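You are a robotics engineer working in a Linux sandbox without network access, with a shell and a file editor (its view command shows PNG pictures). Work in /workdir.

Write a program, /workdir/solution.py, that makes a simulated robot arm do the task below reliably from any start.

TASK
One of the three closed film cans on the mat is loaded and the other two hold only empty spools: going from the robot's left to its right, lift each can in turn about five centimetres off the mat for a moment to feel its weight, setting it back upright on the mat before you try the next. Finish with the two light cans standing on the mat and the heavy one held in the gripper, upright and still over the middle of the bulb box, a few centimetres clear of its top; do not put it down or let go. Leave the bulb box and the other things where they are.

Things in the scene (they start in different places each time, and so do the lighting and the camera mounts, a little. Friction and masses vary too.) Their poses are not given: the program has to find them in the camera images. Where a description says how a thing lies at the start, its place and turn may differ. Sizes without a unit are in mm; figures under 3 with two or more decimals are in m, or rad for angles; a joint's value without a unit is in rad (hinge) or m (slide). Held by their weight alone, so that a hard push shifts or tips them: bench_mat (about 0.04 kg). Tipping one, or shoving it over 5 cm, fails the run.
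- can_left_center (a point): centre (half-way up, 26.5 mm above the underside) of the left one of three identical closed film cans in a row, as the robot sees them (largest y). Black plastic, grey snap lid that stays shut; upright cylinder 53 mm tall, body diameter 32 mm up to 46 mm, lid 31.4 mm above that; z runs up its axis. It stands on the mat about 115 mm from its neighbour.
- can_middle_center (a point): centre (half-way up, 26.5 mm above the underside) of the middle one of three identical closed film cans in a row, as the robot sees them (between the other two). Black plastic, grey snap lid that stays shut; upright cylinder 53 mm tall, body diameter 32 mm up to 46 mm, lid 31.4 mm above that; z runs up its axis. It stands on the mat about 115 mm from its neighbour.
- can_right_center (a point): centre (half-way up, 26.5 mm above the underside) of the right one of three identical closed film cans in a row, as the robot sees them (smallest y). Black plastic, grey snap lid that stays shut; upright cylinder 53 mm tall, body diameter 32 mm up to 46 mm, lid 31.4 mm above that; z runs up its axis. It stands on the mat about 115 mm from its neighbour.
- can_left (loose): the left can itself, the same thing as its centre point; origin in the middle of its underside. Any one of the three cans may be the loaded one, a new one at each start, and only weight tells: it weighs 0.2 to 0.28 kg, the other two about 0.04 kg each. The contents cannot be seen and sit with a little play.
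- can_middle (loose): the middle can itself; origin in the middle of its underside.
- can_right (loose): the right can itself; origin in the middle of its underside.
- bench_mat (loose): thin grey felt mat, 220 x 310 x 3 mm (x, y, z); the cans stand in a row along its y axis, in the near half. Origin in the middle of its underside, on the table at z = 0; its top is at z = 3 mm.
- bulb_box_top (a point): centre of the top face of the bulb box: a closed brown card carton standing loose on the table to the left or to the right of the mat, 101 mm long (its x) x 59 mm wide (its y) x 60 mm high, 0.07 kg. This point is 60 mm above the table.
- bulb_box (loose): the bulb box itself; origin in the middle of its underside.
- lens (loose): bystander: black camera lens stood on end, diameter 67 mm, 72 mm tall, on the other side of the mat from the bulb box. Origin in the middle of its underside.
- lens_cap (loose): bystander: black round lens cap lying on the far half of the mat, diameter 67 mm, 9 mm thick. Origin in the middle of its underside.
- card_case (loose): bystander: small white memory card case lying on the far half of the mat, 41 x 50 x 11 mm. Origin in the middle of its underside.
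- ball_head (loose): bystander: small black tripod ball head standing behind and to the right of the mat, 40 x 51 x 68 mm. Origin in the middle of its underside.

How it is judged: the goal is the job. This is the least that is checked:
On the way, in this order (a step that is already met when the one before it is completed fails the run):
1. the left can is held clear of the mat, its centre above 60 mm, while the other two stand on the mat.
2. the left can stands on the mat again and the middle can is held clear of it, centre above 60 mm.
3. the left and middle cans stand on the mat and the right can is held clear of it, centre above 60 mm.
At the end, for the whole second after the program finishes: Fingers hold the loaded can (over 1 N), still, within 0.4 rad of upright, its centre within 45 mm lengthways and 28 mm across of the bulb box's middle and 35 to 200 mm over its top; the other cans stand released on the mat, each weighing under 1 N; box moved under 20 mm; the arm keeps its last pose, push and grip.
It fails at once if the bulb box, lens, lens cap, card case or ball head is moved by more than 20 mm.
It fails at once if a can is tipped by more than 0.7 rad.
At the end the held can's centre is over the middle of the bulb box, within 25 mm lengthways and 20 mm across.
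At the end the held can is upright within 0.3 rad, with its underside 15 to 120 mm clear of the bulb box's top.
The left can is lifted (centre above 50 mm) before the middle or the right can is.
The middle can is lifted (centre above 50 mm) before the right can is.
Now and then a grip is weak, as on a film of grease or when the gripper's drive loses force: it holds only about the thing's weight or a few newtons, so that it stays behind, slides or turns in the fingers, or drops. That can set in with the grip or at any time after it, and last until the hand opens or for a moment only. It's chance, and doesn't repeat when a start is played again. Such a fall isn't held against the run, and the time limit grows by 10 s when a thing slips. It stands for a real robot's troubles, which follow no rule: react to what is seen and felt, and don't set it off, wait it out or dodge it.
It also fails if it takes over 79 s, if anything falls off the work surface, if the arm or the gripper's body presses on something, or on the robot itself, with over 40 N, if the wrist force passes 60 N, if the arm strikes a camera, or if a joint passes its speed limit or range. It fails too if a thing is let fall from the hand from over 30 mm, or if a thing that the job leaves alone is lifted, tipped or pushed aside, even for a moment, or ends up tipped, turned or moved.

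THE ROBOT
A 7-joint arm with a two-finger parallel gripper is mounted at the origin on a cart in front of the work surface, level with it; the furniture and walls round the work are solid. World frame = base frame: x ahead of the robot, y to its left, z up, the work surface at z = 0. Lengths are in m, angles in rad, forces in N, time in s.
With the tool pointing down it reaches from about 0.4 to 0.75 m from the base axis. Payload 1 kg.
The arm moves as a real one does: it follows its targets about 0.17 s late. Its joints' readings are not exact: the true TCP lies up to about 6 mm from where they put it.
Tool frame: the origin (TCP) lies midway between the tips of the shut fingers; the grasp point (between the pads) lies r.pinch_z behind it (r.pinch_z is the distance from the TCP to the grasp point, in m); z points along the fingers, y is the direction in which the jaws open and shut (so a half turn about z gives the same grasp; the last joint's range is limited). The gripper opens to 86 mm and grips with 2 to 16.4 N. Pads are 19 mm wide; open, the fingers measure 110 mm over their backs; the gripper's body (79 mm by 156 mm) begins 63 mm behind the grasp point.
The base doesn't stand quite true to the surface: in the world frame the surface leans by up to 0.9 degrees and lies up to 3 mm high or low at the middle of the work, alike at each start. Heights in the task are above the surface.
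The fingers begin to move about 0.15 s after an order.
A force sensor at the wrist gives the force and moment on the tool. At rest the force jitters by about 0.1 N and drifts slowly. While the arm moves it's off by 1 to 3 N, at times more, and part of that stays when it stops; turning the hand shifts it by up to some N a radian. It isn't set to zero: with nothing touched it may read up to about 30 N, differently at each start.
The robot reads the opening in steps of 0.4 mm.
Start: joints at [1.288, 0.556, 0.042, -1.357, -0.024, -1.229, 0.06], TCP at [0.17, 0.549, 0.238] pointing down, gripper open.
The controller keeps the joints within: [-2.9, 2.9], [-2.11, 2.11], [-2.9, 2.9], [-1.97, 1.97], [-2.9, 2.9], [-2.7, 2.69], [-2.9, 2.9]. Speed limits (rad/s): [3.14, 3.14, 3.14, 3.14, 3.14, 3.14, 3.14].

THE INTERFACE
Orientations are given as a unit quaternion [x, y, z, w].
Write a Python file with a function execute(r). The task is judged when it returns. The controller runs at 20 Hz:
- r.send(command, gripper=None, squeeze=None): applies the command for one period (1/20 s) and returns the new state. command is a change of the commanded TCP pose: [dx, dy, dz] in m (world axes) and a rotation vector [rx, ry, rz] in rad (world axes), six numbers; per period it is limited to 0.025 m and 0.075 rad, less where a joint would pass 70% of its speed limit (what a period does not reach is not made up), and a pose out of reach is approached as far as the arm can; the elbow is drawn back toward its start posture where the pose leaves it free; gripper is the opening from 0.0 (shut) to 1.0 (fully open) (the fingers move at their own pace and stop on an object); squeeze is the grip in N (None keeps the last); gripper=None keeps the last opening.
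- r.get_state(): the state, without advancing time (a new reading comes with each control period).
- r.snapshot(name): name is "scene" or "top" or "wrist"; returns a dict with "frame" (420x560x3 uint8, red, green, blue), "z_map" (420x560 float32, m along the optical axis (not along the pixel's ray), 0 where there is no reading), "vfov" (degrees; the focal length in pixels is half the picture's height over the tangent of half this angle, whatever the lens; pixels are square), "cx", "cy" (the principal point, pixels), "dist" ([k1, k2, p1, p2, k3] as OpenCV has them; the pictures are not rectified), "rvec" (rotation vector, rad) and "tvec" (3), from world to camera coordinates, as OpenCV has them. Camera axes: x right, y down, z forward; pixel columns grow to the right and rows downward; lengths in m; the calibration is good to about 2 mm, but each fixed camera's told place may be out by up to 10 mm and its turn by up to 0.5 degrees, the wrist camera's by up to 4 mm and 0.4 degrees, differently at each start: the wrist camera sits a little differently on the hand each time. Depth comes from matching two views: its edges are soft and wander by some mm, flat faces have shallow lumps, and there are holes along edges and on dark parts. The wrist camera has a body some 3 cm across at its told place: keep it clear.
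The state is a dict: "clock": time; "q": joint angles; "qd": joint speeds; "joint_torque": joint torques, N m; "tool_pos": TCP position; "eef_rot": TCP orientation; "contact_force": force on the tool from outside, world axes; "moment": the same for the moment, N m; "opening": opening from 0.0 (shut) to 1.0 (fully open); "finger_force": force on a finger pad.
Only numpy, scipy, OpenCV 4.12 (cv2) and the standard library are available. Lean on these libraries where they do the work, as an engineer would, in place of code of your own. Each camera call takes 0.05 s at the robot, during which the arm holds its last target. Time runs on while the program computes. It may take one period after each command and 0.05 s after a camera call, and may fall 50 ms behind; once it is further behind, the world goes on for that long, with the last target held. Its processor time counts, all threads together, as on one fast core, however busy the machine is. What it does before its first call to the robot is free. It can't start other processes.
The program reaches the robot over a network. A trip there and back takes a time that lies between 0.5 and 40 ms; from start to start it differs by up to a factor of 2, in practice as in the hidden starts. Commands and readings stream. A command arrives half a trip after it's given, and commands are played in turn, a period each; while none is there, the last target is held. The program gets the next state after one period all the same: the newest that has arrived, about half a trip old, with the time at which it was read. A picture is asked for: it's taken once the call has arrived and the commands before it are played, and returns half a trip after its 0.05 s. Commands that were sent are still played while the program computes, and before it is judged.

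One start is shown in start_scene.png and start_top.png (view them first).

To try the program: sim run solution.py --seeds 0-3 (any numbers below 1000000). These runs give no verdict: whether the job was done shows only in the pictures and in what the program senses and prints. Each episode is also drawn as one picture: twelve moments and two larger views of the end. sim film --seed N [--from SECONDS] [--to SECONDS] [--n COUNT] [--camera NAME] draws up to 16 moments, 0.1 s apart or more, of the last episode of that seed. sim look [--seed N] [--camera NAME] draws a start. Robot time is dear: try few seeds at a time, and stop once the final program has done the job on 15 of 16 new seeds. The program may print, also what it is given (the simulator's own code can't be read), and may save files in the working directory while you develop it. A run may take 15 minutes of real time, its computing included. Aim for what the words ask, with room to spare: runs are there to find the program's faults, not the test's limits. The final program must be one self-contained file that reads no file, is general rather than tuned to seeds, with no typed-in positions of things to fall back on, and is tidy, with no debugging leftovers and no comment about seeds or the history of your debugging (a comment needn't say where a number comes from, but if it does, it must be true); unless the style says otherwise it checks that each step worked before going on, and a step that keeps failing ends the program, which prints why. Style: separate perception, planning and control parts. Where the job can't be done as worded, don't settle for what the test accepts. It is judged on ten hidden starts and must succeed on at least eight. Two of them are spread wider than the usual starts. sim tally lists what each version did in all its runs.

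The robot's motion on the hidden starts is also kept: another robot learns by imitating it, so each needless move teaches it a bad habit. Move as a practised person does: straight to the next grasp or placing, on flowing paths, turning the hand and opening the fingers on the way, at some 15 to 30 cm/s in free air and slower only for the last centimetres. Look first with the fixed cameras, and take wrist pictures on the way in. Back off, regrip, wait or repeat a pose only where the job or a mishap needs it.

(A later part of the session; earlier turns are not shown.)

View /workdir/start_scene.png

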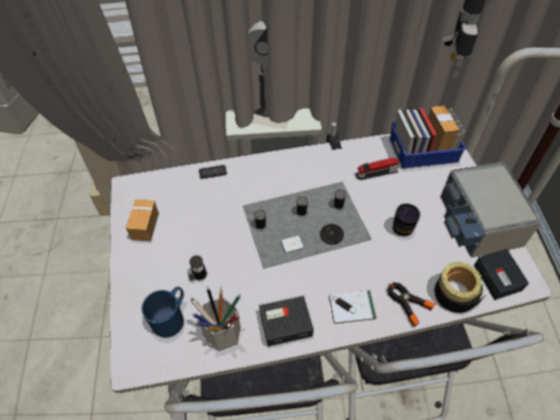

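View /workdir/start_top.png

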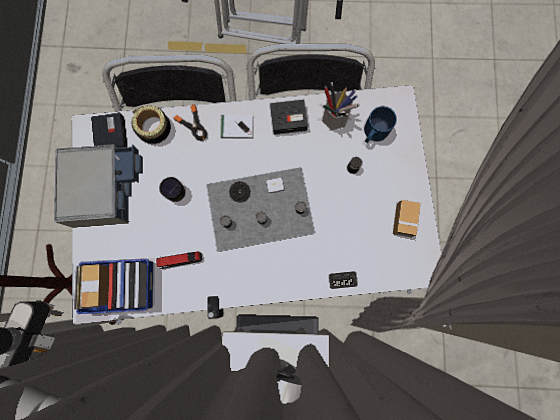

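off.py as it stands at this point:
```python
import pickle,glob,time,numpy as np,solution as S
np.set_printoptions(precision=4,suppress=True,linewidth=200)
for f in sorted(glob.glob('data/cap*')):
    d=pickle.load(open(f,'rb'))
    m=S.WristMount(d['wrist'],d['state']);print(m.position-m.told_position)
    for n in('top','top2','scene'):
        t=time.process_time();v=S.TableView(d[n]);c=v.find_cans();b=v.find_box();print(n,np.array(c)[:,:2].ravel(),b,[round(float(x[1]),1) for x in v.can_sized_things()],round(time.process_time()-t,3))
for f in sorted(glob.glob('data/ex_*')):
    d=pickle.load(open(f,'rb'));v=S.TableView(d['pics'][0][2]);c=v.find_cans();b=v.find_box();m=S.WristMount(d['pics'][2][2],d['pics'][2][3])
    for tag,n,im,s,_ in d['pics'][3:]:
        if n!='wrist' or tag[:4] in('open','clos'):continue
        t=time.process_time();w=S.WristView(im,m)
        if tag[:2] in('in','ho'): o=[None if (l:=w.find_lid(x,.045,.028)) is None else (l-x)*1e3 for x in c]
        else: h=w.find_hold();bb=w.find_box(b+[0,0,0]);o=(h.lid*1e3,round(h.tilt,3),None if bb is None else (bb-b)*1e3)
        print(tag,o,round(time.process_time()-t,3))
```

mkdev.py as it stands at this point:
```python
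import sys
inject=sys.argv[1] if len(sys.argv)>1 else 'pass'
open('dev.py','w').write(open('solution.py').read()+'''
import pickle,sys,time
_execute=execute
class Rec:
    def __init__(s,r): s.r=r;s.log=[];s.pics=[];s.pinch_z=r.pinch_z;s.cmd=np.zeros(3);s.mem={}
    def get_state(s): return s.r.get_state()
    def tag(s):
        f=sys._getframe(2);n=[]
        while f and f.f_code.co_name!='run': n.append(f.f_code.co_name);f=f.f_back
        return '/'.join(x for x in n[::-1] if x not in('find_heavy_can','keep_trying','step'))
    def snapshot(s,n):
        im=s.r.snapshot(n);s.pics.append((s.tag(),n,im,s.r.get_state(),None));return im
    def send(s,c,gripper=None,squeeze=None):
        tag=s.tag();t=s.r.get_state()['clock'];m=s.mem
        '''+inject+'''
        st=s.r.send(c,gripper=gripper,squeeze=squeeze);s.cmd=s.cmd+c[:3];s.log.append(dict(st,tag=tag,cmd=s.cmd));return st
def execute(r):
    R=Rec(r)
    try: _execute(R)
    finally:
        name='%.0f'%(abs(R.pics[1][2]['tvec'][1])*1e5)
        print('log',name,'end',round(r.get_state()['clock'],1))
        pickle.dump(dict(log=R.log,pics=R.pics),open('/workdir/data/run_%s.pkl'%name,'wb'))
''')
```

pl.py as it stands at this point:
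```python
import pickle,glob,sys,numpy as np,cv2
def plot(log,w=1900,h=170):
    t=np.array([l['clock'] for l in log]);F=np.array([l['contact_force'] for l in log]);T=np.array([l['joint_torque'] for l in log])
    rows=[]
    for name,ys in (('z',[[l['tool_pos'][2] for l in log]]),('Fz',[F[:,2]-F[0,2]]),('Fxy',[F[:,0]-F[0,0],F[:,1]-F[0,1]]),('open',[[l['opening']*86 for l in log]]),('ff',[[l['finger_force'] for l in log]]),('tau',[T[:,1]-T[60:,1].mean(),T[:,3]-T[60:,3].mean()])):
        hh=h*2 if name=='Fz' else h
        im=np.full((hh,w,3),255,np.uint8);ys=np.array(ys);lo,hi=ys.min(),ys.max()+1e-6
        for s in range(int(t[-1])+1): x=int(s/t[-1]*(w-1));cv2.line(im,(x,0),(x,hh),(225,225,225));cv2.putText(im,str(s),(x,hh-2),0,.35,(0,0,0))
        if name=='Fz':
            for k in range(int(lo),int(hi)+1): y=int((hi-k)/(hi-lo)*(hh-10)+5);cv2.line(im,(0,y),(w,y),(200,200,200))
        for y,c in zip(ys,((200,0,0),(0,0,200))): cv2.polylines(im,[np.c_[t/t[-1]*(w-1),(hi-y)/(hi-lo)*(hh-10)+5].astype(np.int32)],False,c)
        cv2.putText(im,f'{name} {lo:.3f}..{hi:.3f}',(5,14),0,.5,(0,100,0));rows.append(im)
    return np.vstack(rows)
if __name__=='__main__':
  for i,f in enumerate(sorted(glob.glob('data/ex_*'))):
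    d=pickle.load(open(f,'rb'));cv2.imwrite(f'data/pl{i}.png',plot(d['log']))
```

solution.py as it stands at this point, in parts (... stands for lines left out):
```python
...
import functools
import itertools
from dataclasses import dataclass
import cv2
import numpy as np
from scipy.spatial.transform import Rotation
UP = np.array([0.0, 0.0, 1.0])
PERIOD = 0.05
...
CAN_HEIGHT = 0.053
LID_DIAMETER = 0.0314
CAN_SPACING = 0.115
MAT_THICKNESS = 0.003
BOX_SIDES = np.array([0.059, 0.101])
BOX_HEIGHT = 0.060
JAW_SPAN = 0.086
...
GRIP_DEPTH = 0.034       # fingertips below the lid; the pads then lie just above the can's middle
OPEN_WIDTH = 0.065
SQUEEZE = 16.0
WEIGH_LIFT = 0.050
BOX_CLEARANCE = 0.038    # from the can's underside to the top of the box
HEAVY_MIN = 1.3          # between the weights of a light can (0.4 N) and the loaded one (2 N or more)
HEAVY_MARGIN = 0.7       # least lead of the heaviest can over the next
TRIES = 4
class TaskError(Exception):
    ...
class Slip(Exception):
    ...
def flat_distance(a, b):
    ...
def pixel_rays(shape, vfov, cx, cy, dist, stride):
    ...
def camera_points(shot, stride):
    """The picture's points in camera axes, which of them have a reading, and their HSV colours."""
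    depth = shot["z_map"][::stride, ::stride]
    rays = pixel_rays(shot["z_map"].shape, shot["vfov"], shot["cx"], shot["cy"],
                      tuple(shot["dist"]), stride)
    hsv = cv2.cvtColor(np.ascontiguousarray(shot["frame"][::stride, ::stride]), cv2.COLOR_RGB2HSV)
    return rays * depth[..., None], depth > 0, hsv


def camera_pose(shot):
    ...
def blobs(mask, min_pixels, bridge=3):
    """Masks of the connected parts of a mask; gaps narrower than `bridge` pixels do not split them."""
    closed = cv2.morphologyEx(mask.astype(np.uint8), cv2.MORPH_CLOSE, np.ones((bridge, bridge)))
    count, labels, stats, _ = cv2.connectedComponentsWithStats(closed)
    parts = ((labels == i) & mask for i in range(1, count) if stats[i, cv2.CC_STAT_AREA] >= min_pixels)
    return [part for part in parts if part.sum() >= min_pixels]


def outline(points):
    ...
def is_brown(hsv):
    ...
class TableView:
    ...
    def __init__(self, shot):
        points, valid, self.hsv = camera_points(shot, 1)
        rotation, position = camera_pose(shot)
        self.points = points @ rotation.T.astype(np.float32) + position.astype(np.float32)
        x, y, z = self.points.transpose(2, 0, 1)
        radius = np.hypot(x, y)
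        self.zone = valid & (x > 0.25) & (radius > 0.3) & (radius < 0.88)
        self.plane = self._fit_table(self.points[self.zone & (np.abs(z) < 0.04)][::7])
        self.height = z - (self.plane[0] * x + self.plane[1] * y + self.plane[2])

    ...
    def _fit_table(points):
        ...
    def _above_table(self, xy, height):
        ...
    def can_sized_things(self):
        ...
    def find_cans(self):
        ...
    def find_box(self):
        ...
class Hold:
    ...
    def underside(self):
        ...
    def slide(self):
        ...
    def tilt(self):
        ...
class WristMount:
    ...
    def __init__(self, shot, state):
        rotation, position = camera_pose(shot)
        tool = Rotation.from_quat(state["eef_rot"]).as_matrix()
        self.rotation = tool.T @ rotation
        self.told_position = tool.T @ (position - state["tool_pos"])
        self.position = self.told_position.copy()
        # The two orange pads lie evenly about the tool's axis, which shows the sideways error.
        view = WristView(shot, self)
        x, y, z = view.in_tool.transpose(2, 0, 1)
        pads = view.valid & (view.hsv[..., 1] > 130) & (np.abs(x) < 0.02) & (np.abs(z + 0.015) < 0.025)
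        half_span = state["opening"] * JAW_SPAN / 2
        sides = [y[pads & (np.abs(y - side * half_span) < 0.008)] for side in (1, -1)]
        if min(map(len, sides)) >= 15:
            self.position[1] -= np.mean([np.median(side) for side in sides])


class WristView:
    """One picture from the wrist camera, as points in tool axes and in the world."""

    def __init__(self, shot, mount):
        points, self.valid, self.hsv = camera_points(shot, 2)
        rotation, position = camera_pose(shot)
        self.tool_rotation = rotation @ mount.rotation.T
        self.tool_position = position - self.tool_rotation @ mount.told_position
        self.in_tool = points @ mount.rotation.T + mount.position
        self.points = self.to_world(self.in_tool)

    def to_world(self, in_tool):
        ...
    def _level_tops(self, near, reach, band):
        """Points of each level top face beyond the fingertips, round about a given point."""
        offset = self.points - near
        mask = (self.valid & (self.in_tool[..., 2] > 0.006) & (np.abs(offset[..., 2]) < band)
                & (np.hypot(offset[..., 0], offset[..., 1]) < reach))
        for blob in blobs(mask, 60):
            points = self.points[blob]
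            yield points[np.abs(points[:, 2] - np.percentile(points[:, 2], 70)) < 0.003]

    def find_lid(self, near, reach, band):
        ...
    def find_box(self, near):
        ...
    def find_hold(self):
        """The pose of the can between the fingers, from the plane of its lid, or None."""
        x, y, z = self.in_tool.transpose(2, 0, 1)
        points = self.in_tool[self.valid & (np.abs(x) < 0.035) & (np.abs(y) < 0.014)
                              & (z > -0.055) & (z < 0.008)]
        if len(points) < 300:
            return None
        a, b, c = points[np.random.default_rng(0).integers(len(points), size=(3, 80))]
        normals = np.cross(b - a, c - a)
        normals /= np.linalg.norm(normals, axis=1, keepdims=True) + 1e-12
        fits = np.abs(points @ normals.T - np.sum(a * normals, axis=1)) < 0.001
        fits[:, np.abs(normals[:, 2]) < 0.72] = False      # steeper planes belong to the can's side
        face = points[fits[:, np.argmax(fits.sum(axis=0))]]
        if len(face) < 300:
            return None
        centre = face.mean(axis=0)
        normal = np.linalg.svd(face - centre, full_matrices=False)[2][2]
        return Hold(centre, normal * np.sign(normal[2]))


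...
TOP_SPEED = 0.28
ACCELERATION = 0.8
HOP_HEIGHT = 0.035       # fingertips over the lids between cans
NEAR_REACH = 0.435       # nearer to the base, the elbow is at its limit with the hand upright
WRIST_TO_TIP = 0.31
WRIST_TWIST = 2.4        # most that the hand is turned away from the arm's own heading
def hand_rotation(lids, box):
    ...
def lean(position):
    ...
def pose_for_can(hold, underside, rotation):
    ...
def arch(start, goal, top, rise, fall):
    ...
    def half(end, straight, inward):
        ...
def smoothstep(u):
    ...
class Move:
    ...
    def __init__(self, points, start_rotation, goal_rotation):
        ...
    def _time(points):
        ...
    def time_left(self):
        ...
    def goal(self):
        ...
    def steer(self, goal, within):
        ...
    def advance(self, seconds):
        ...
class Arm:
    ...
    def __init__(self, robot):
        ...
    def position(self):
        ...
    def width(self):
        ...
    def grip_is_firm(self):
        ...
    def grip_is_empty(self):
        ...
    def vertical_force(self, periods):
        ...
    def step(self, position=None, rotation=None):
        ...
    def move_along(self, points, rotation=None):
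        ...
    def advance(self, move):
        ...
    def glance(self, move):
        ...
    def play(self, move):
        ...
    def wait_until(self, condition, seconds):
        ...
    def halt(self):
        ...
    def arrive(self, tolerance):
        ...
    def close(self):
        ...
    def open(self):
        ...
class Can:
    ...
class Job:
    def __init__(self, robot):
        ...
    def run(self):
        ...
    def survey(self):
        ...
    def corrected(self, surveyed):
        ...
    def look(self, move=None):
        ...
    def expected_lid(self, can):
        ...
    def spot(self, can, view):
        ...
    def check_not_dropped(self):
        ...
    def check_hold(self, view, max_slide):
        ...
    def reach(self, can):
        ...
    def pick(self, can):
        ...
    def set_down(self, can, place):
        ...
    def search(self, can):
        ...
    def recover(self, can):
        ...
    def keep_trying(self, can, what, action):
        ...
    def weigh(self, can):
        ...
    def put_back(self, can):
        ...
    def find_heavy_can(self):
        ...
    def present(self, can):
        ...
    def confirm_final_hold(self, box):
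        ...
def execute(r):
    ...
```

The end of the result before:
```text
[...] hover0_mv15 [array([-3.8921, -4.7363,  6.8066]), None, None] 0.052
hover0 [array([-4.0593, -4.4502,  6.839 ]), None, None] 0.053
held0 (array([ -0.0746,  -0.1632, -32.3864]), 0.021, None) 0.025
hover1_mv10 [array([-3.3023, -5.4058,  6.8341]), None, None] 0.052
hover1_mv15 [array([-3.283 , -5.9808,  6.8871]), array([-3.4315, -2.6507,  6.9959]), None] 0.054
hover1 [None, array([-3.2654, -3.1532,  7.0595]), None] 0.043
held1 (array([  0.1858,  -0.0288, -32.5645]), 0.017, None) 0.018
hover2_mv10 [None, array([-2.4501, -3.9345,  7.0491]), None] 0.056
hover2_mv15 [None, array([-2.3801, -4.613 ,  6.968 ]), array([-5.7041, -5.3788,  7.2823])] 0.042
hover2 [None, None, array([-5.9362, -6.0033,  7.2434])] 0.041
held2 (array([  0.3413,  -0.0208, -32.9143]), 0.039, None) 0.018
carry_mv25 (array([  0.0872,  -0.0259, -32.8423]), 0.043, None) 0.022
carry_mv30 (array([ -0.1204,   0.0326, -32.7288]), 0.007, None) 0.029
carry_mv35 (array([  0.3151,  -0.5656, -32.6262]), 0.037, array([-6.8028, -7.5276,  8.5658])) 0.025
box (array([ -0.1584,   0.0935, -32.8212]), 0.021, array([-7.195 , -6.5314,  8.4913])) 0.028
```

```bash
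cd /workdir; python3 - <<'E'
s=open('solution.py').read()
def rep(a,b):
    global s
    assert s.count(a)==1,(a,s.count(a)); s=s.replace(a,b)
rep('''    depth = shot["z_map"][::stride, ::stride]
''','''    depth = np.ascontiguousarray(shot["z_map"][::stride, ::stride], np.float32)
''')
rep('''    hsv = cv2.cvtColor(np.ascontiguousarray(shot["frame"][::stride, ::stride]), cv2.COLOR_RGB2HSV)
    return rays * depth[..., None], depth > 0, hsv
''','''    return rays * cv2.merge([depth] * 3), depth > 0


def camera_colours(shot, stride):
    return cv2.cvtColor(np.ascontiguousarray(shot["frame"][::stride, ::stride]), cv2.COLOR_RGB2HSV)


def transformed(points, rotation, position):
    """An image of points, turned and then shifted."""
    return cv2.transform(points, np.c_[rotation, position])
''')
rep('''in camera axes, which of them have a reading, and their HSV colours."""''','''in camera axes, and which of them have a reading."""''')
rep('''        points, valid, self.hsv = camera_points(shot, 1)
        rotation, position = camera_pose(shot)
        self.points = points @ rotation.T.astype(np.float32) + position.astype(np.float32)
        x, y, z = self.points.transpose(2, 0, 1)
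        radius = np.hypot(x, y)
''','''        points, valid = camera_points(shot, 1)
        self.hsv = camera_colours(shot, 1)
        self.points = transformed(points, *camera_pose(shot))
        x, y, z = cv2.split(self.points)
        radius = cv2.magnitude(x, y)
''')
rep('''        x, y, z = view.in_tool.transpose(2, 0, 1)
        pads = view.valid & (view.hsv[..., 1] > 130) & (np.abs(x) < 0.02) & (np.abs(z + 0.015) < 0.025)
''','''        x, y, z = cv2.split(view.in_tool)
        coloured = camera_colours(shot, WristView.STRIDE)[..., 1] > 130
        pads = view.valid & coloured & (np.abs(x) < 0.02) & (np.abs(z + 0.015) < 0.025)
''')
rep('''    def __init__(self, shot, mount):
        points, self.valid, self.hsv = camera_points(shot, 2)
''','''    STRIDE = 2

    def __init__(self, shot, mount):
        points, self.valid = camera_points(shot, self.STRIDE)
''')
rep('''        self.in_tool = points @ mount.rotation.T + mount.position
        self.points = self.to_world(self.in_tool)
''','''        self.in_tool = transformed(points, mount.rotation, mount.position)
        self.points = transformed(self.in_tool, self.tool_rotation, self.tool_position)
''')
rep('''        offset = self.points - near
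        mask = (self.valid & (self.in_tool[..., 2] > 0.006) & (np.abs(offset[..., 2]) < band)
                & (np.hypot(offset[..., 0], offset[..., 1]) < reach))
''','''        extent = np.array([reach, reach, band])
        mask = (self.valid & (self.in_tool[..., 2] > 0.006)
                & (cv2.inRange(self.points, near - extent, near + extent) > 0))
''')
rep('''        x, y, z = self.in_tool.transpose(2, 0, 1)
        points = self.in_tool[self.valid & (np.abs(x) < 0.035) & (np.abs(y) < 0.014)
                              & (z > -0.055) & (z < 0.008)]
''','''        between = cv2.inRange(self.in_tool, (-0.035, -0.014, -0.055), (0.035, 0.014, 0.008)) > 0
        points = self.in_tool[self.valid & between]
''')
rep('''        centre = face.mean(axis=0)
        normal = np.linalg.svd(face - centre, full_matrices=False)[2][2]
''','''        for _ in range(3):
            centre = face.mean(axis=0)
            normal = np.linalg.svd(face - centre, full_matrices=False)[2][2]
            face = points[np.abs((points - centre) @ normal) < 0.001]
''')
rep('''    parts = ((labels == i) & mask for i in range(1, count) if stats[i, cv2.CC_STAT_AREA] >= min_pixels)
    return [part for part in parts if part.sum() >= min_pixels]
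''','''    large = [i for i in range(1, count) if stats[i, cv2.CC_STAT_AREA] >= min_pixels]
    rows, columns = np.nonzero(mask)
    parts = [labels[rows, columns] == i for i in large]
    return [(rows[part], columns[part]) for part in parts if part.sum() >= min_pixels]
''')
rep('"""Masks of the connected parts of a mask; gaps narrower than `bridge` pixels do not split them."""','"""Pixel indices of the connected parts of a mask; gaps under `bridge` pixels do not split them."""')
open('solution.py','w').write(s)
E
OMP_NUM_THREADS=1 python3 off.py | head -36; python3 mkdev.py; sim run dev.py --seeds 0-3
```

```text
[0.     0.0007 0.    ]
top [ 0.5504  0.0385  0.4772 -0.055   0.4097 -0.1526] [0.4853 0.3211 0.069 ] [11.3, 0.2, 0.1, 0.1] 0.187
top2 [ 0.5519  0.0358  0.4775 -0.0556  0.4101 -0.1517] [0.4857 0.3188 0.0691] [10.9, 0.0, 0.3, 0.2] 0.124
scene [ 0.5379  0.0451  0.4601 -0.0493  0.3997 -0.1367] [0.467  0.3257 0.0541] [0.0, 0.1, 0.0, 12.4, 9.9] 0.153
[0.    0.004 0.   ]
top [ 0.5174  0.0899  0.492  -0.0261  0.4509 -0.122 ] [0.5868 0.3653 0.0581] [10.1, 0.4, 0.0, 0.0] 0.11
top2 [ 0.5165  0.0943  0.487  -0.025   0.4532 -0.12  ] [0.5864 0.365  0.0579] [11.8, 0.0, 0.0, 0.1] 0.116
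scene [ 0.5283  0.0856  0.5005 -0.0404  0.4632 -0.1298] [0.5967 0.3532 0.0581] [0.0, 0.0, 0.0, 10.5] 0.108
[ 0. -0.  0.]
top [ 0.554   0.1873  0.5019  0.0783  0.4757 -0.0476] [0.6402 0.296  0.055 ] [11.3, 0.4, 0.3, 0.1] 0.108
top2 [ 0.5527  0.1846  0.5052  0.0808  0.4718 -0.05  ] [0.6392 0.2966 0.0549] [12.4, 0.1, 0.0, 0.2] 0.105
scene [ 0.5327  0.1966  0.4909  0.0866  0.4572 -0.044 ] [0.6204 0.3021 0.0643] [0.0, 0.0, 0.0, 11.7] 0.107
[0.    0.001 0.   ]
top [ 0.4764  0.068   0.5005 -0.0569  0.499  -0.1586] [0.5929 0.3032 0.0672] [14.0, 0.1, 0.9, 0.0] 0.115
top2 [ 0.4735  0.0668  0.5012 -0.0562  0.4977 -0.1628] [0.5926 0.3011 0.067 ] [8.1, 13.2, 0.7, 0.5, 0.0] 0.103
scene [ 0.477   0.0705  0.5135 -0.0515  0.5098 -0.1508] [0.5995 0.3072 0.0622] [0.0, 0.1, 0.3, 12.9] 0.107
in_mv40 [array([ 3.3526, -8.8938,  5.406 ]), array([  5.8509, -12.7531,   5.7472]), None] 0.021
in_mv46 [array([  5.8347, -14.2571,   5.144 ]), array([  6.524 , -13.5046,   5.6768]), None] 0.019
hover0_mv10 [array([  5.8476, -14.3967,   4.9491]), array([  7.0316, -14.773 ,   5.4999]), None] 0.02
hover0_mv15 [array([  6.1656, -14.0464,   4.8012]), None, None] 0.02
hover0 [array([  6.0029, -14.1278,   4.793 ]), None, None] 0.019
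held0 (array([ -0.6169,   0.02  , -32.1323], dtype=float32), 0.014, None) 0.012
hover1_mv10 [array([  3.5383, -14.1671,   4.6699]), None, None] 0.021
hover1_mv15 [array([  3.4043, -15.0344,   4.6206]), array([  6.0944, -14.03  ,   5.4389]), None] 0.022
hover1 [None, array([  6.0763, -15.1548,   5.4875]), None] 0.022
held1 (array([ -0.9281,   0.1105, -32.3935], dtype=float32), 0.014, None) 0.011
hover2_mv10 [None, array([  3.39  , -15.238 ,   5.4525]), array([  9.4404, -13.1835,   6.0858])] 0.022
hover2_mv15 [None, array([  3.2197, -15.75  ,   5.3702]), array([  8.2545, -14.9023,   5.922 ])] 0.02
hover2 [None, array([  3.2141, -16.0569,   5.2749]), array([  8.4496, -15.4636,   5.9438])] 0.02
held2 (array([ -1.4862,   0.0677, -32.2798], dtype=float32), 0.017, None) 0.009
carry_mv25 (array([ -0.9972,   0.4176, -32.3172], dtype=float32), 0.026, None) 0.011
carry_mv30 (array([ -0.4246,   0.1223, -32.282 ], dtype=float32), 0.025, None) 0.015
carry_mv35 (array([ -1.1647,   0.0972, -32.2454], dtype=float32), 0.021, array([ 11.9224, -19.6816,   5.4976])) 0.016
box (array([ -1.4173,  -0.0624, -32.2939], dtype=float32), 0.01, array([ 12.2566, -18.9252,   5.5082])) 0.018
in_mv40 [array([-7.8688, -9.2046, -9.1843]), array([-6.8991, -6.0455, -9.2325]), None] 0.024
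in_mv46 [array([-7.7262, -9.6439, -9.4356]), array([-6.4798, -5.6278, -9.447 ]), None] 0.023
seed 0: ran (20.31 s)
  peaks (forces smoothed over 0.04 s; joint_speed as a share of its limit): {'wrist_N': 4.34, 'joint_speed': 0.28}
  printed:
    The left can weighs 2.87 N.
    The middle can weighs 0.27 N.
    The right can weighs 0.31 N.
    The can is 3 mm from its goal and tilted by 0.02 rad.
    Holding the left can over the bulb box.
    log 56287 end 19.0
seed 1: ran (20.72 s)
  peaks (forces smoothed over 0.04 s; joint_speed as a share of its limit): {'wrist_N': 4.17, 'joint_speed': 0.21}
  printed:
    The left can weighs 2.49 N.
    The middle can weighs 0.85 N.
    The right can weighs 0.29 N.
    The can is 4 mm from its goal and tilted by 0.01 rad.
    Holding the left can over the bulb box.
    log 52586 end 19.4
seed 2: ran (18.53 s)
  peaks (forces smoothed over 0.04 s; joint_speed as a share of its limit): {'wrist_N': 3.59, 'joint_speed': 0.23}
  printed:
    The left can weighs 0.86 N.
    The middle can weighs 0.75 N.
    The right can weighs 2.57 N.
    The can is 1 mm from its goal and tilted by 0.04 rad.
    Holding the right can over the bulb box.
    log 54918 end 17.2
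seed 3: ran (20.9 s)
  peaks (forces smoothed over 0.04 s; joint_speed as a share of its limit): {'wrist_N': 3.92, 'joint_speed': 0.29}
  printed:
    The left can weighs 0.54 N.
    The middle can weighs 2.56 N.
    The right can weighs 0.66 N.
    The can is 2 mm from its goal and tilted by 0.00 rad.
    Holding the middle can over the bulb box.
    log 54413 end 19.6
seed 0 drawn, picture: /workdir/pics/film_11_0.png
seed 1 drawn, picture: /workdir/pics/film_11_1.png
seed 2 drawn, picture: /workdir/pics/film_11_2.png
seed 3 drawn, picture: /workdir/pics/film_11_3.png
4 run
```

```bash
cd /workdir; cat > pr.py <<'E'
import pickle,sys,numpy as np,cv2
def plot(log,w=1900,h=150):
    t=np.array([l['clock'] for l in log]);F=np.array([l['contact_force'] for l in log]);P=np.array([l['tool_pos'] for l in log])
    v=np.linalg.norm(np.gradient(P,t,axis=0),axis=1);rows=[]
    for name,ys in (('z',[P[:,2]]),('xy',[P[:,0],P[:,1]]),('speed',[v]),('Fz',[F[:,2]-F[0,2]]),('open',[[l['opening']*86 for l in log]]),('ff',[[l['finger_force'] for l in log]])):
        hh=h*2 if name in('Fz','z') else h
        im=np.full((hh,w,3),255,np.uint8);ys=np.array(ys);lo,hi=ys.min(),ys.max()+1e-6
        for s in range(int(t[-1])+1): x=int(s/t[-1]*(w-1));cv2.line(im,(x,0),(x,hh),(225,225,225));cv2.putText(im,str(s),(x,hh-2),0,.35,(0,0,0))
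        if name=='Fz':
            for k in range(int(lo),int(hi)+1): y=int((hi-k)/(hi-lo)*(hh-10)+5);cv2.line(im,(0,y),(w,y),(200,200,200))
        for y,c in zip(ys,((200,0,0),(0,0,200))): cv2.polylines(im,[np.c_[t/t[-1]*(w-1),(hi-y)/(hi-lo)*(hh-10)+5].astype(np.int32)],False,c)
        cv2.putText(im,f'{name} {lo:.3f}..{hi:.3f}',(5,14),0,.5,(0,100,0));rows.append(im)
    return np.vstack(rows)
d=pickle.load(open(f'data/run_{sys.argv[1]}.pkl','rb'));cv2.imwrite('data/pl.png',plot(d['log']))
last=None
for l in d['log']:
    if l['tag']!=last: print(round(l['clock'],2),l['tag'],(l['tool_pos']*1e3).round(1),round(l['opening']*86,1));last=l['tag']
E
python3 pr.py 54413
```

View /workdir/data/pl.png

View /workdir/pics/film_11_3.png

```text
0.17 weigh/pick/reach/advance [168.6 549.8 238.3] 85.9
2.38 weigh/pick/reach/look/glance [453.4 112.7 189.6] 65.0
2.49 weigh/pick/reach/play/advance [465.8  90.9 165.1] 65.0
3.24 weigh/pick/arrive/wait_until [477.8  69.7  30.8] 65.0
3.34 weigh/pick/close/wait_until [477.   69.8  26.9] 65.0
3.74 weigh/advance [476.   70.1  24.2] 31.8
4.39 weigh/wait_until [475.2  70.4  69. ] 31.8
5.06 put_back/set_down/advance [475.6  70.2  73.7] 31.8
5.71 put_back/set_down/wait_until [475.7  67.4  28.6] 31.8
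5.86 put_back/set_down/open/wait_until [475.7  67.4  25.1] 31.8
6.22 weigh/pick/reach/advance [475.6  67.5  24.2] 63.2
7.12 weigh/pick/reach/look/glance [492.3 -20.6  92. ] 65.0
7.24 weigh/pick/reach/play/advance [494.5 -42.5  82. ] 65.0
7.74 weigh/pick/close/wait_until [504.8 -49.5  28.6] 65.0
8.14 weigh/advance [505.2 -48.7  24.6] 31.4
8.79 weigh/wait_until [503.6 -49.   68.7] 31.4
9.46 put_back/set_down/advance [504.2 -49.   73.8] 31.4
10.11 put_back/set_down/wait_until [504.6 -48.   30.3] 31.4
10.21 put_back/set_down/open/wait_until [504.6 -48.   27.7] 31.4
10.57 weigh/pick/reach/advance [505.1 -48.   27.1] 63.2
11.43 weigh/pick/reach/look/glance [ 500.3 -125.6   90.4] 65.0
11.54 weigh/pick/reach/play/advance [ 498.4 -144.4   79. ] 65.0
12.04 weigh/pick/close/wait_until [ 505.1 -154.6   27.8] 65.0
12.44 weigh/advance [ 503.9 -155.    24.3] 31.8
13.09 weigh/wait_until [ 503.4 -154.3   68.8] 31.8
13.76 put_back/set_down/advance [ 503.3 -155.4   73.7] 31.8
14.41 put_back/set_down/wait_until [ 504.  -154.1   28.6] 31.8
14.56 put_back/set_down/open/wait_until [ 504. -154.   25.] 31.8
14.93 present/pick/reach/advance [ 503.8 -154.5   24.1] 63.2
15.78 present/pick/reach/look/glance [508.4 -76.6  87.9] 65.0
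15.89 present/pick/reach/play/advance [510.8 -57.1  81.1] 65.0
16.39 present/pick/close/wait_until [505.9 -50.4  27.4] 65.0
16.79 present/advance [505.8 -50.4  24.2] 31.4
17.24 present/look/glance [503.5 -39.8  61.9] 31.4
17.36 present/advance [508.9 -22.2  84.5] 31.4
17.71 present/look/glance [529.   52.9 116.2] 31.4
17.82 present/advance [537.9  86.6 117.7] 31.4
18.18 present/look/glance [559.1 175.6 117.5] 31.4
18.29 present/advance [568.2 207.9 117.2] 31.4
18.64 present/look/glance [583.8 280.2 115.9] 31.4
18.76 present/advance [587.7 292.5 115.8] 31.4
19.06 present/arrive/wait_until [597.  302.3 120.7] 31.4
19.23 present/confirm_final_hold/wait_until [599.5 300.3 122.1] 31.4
```

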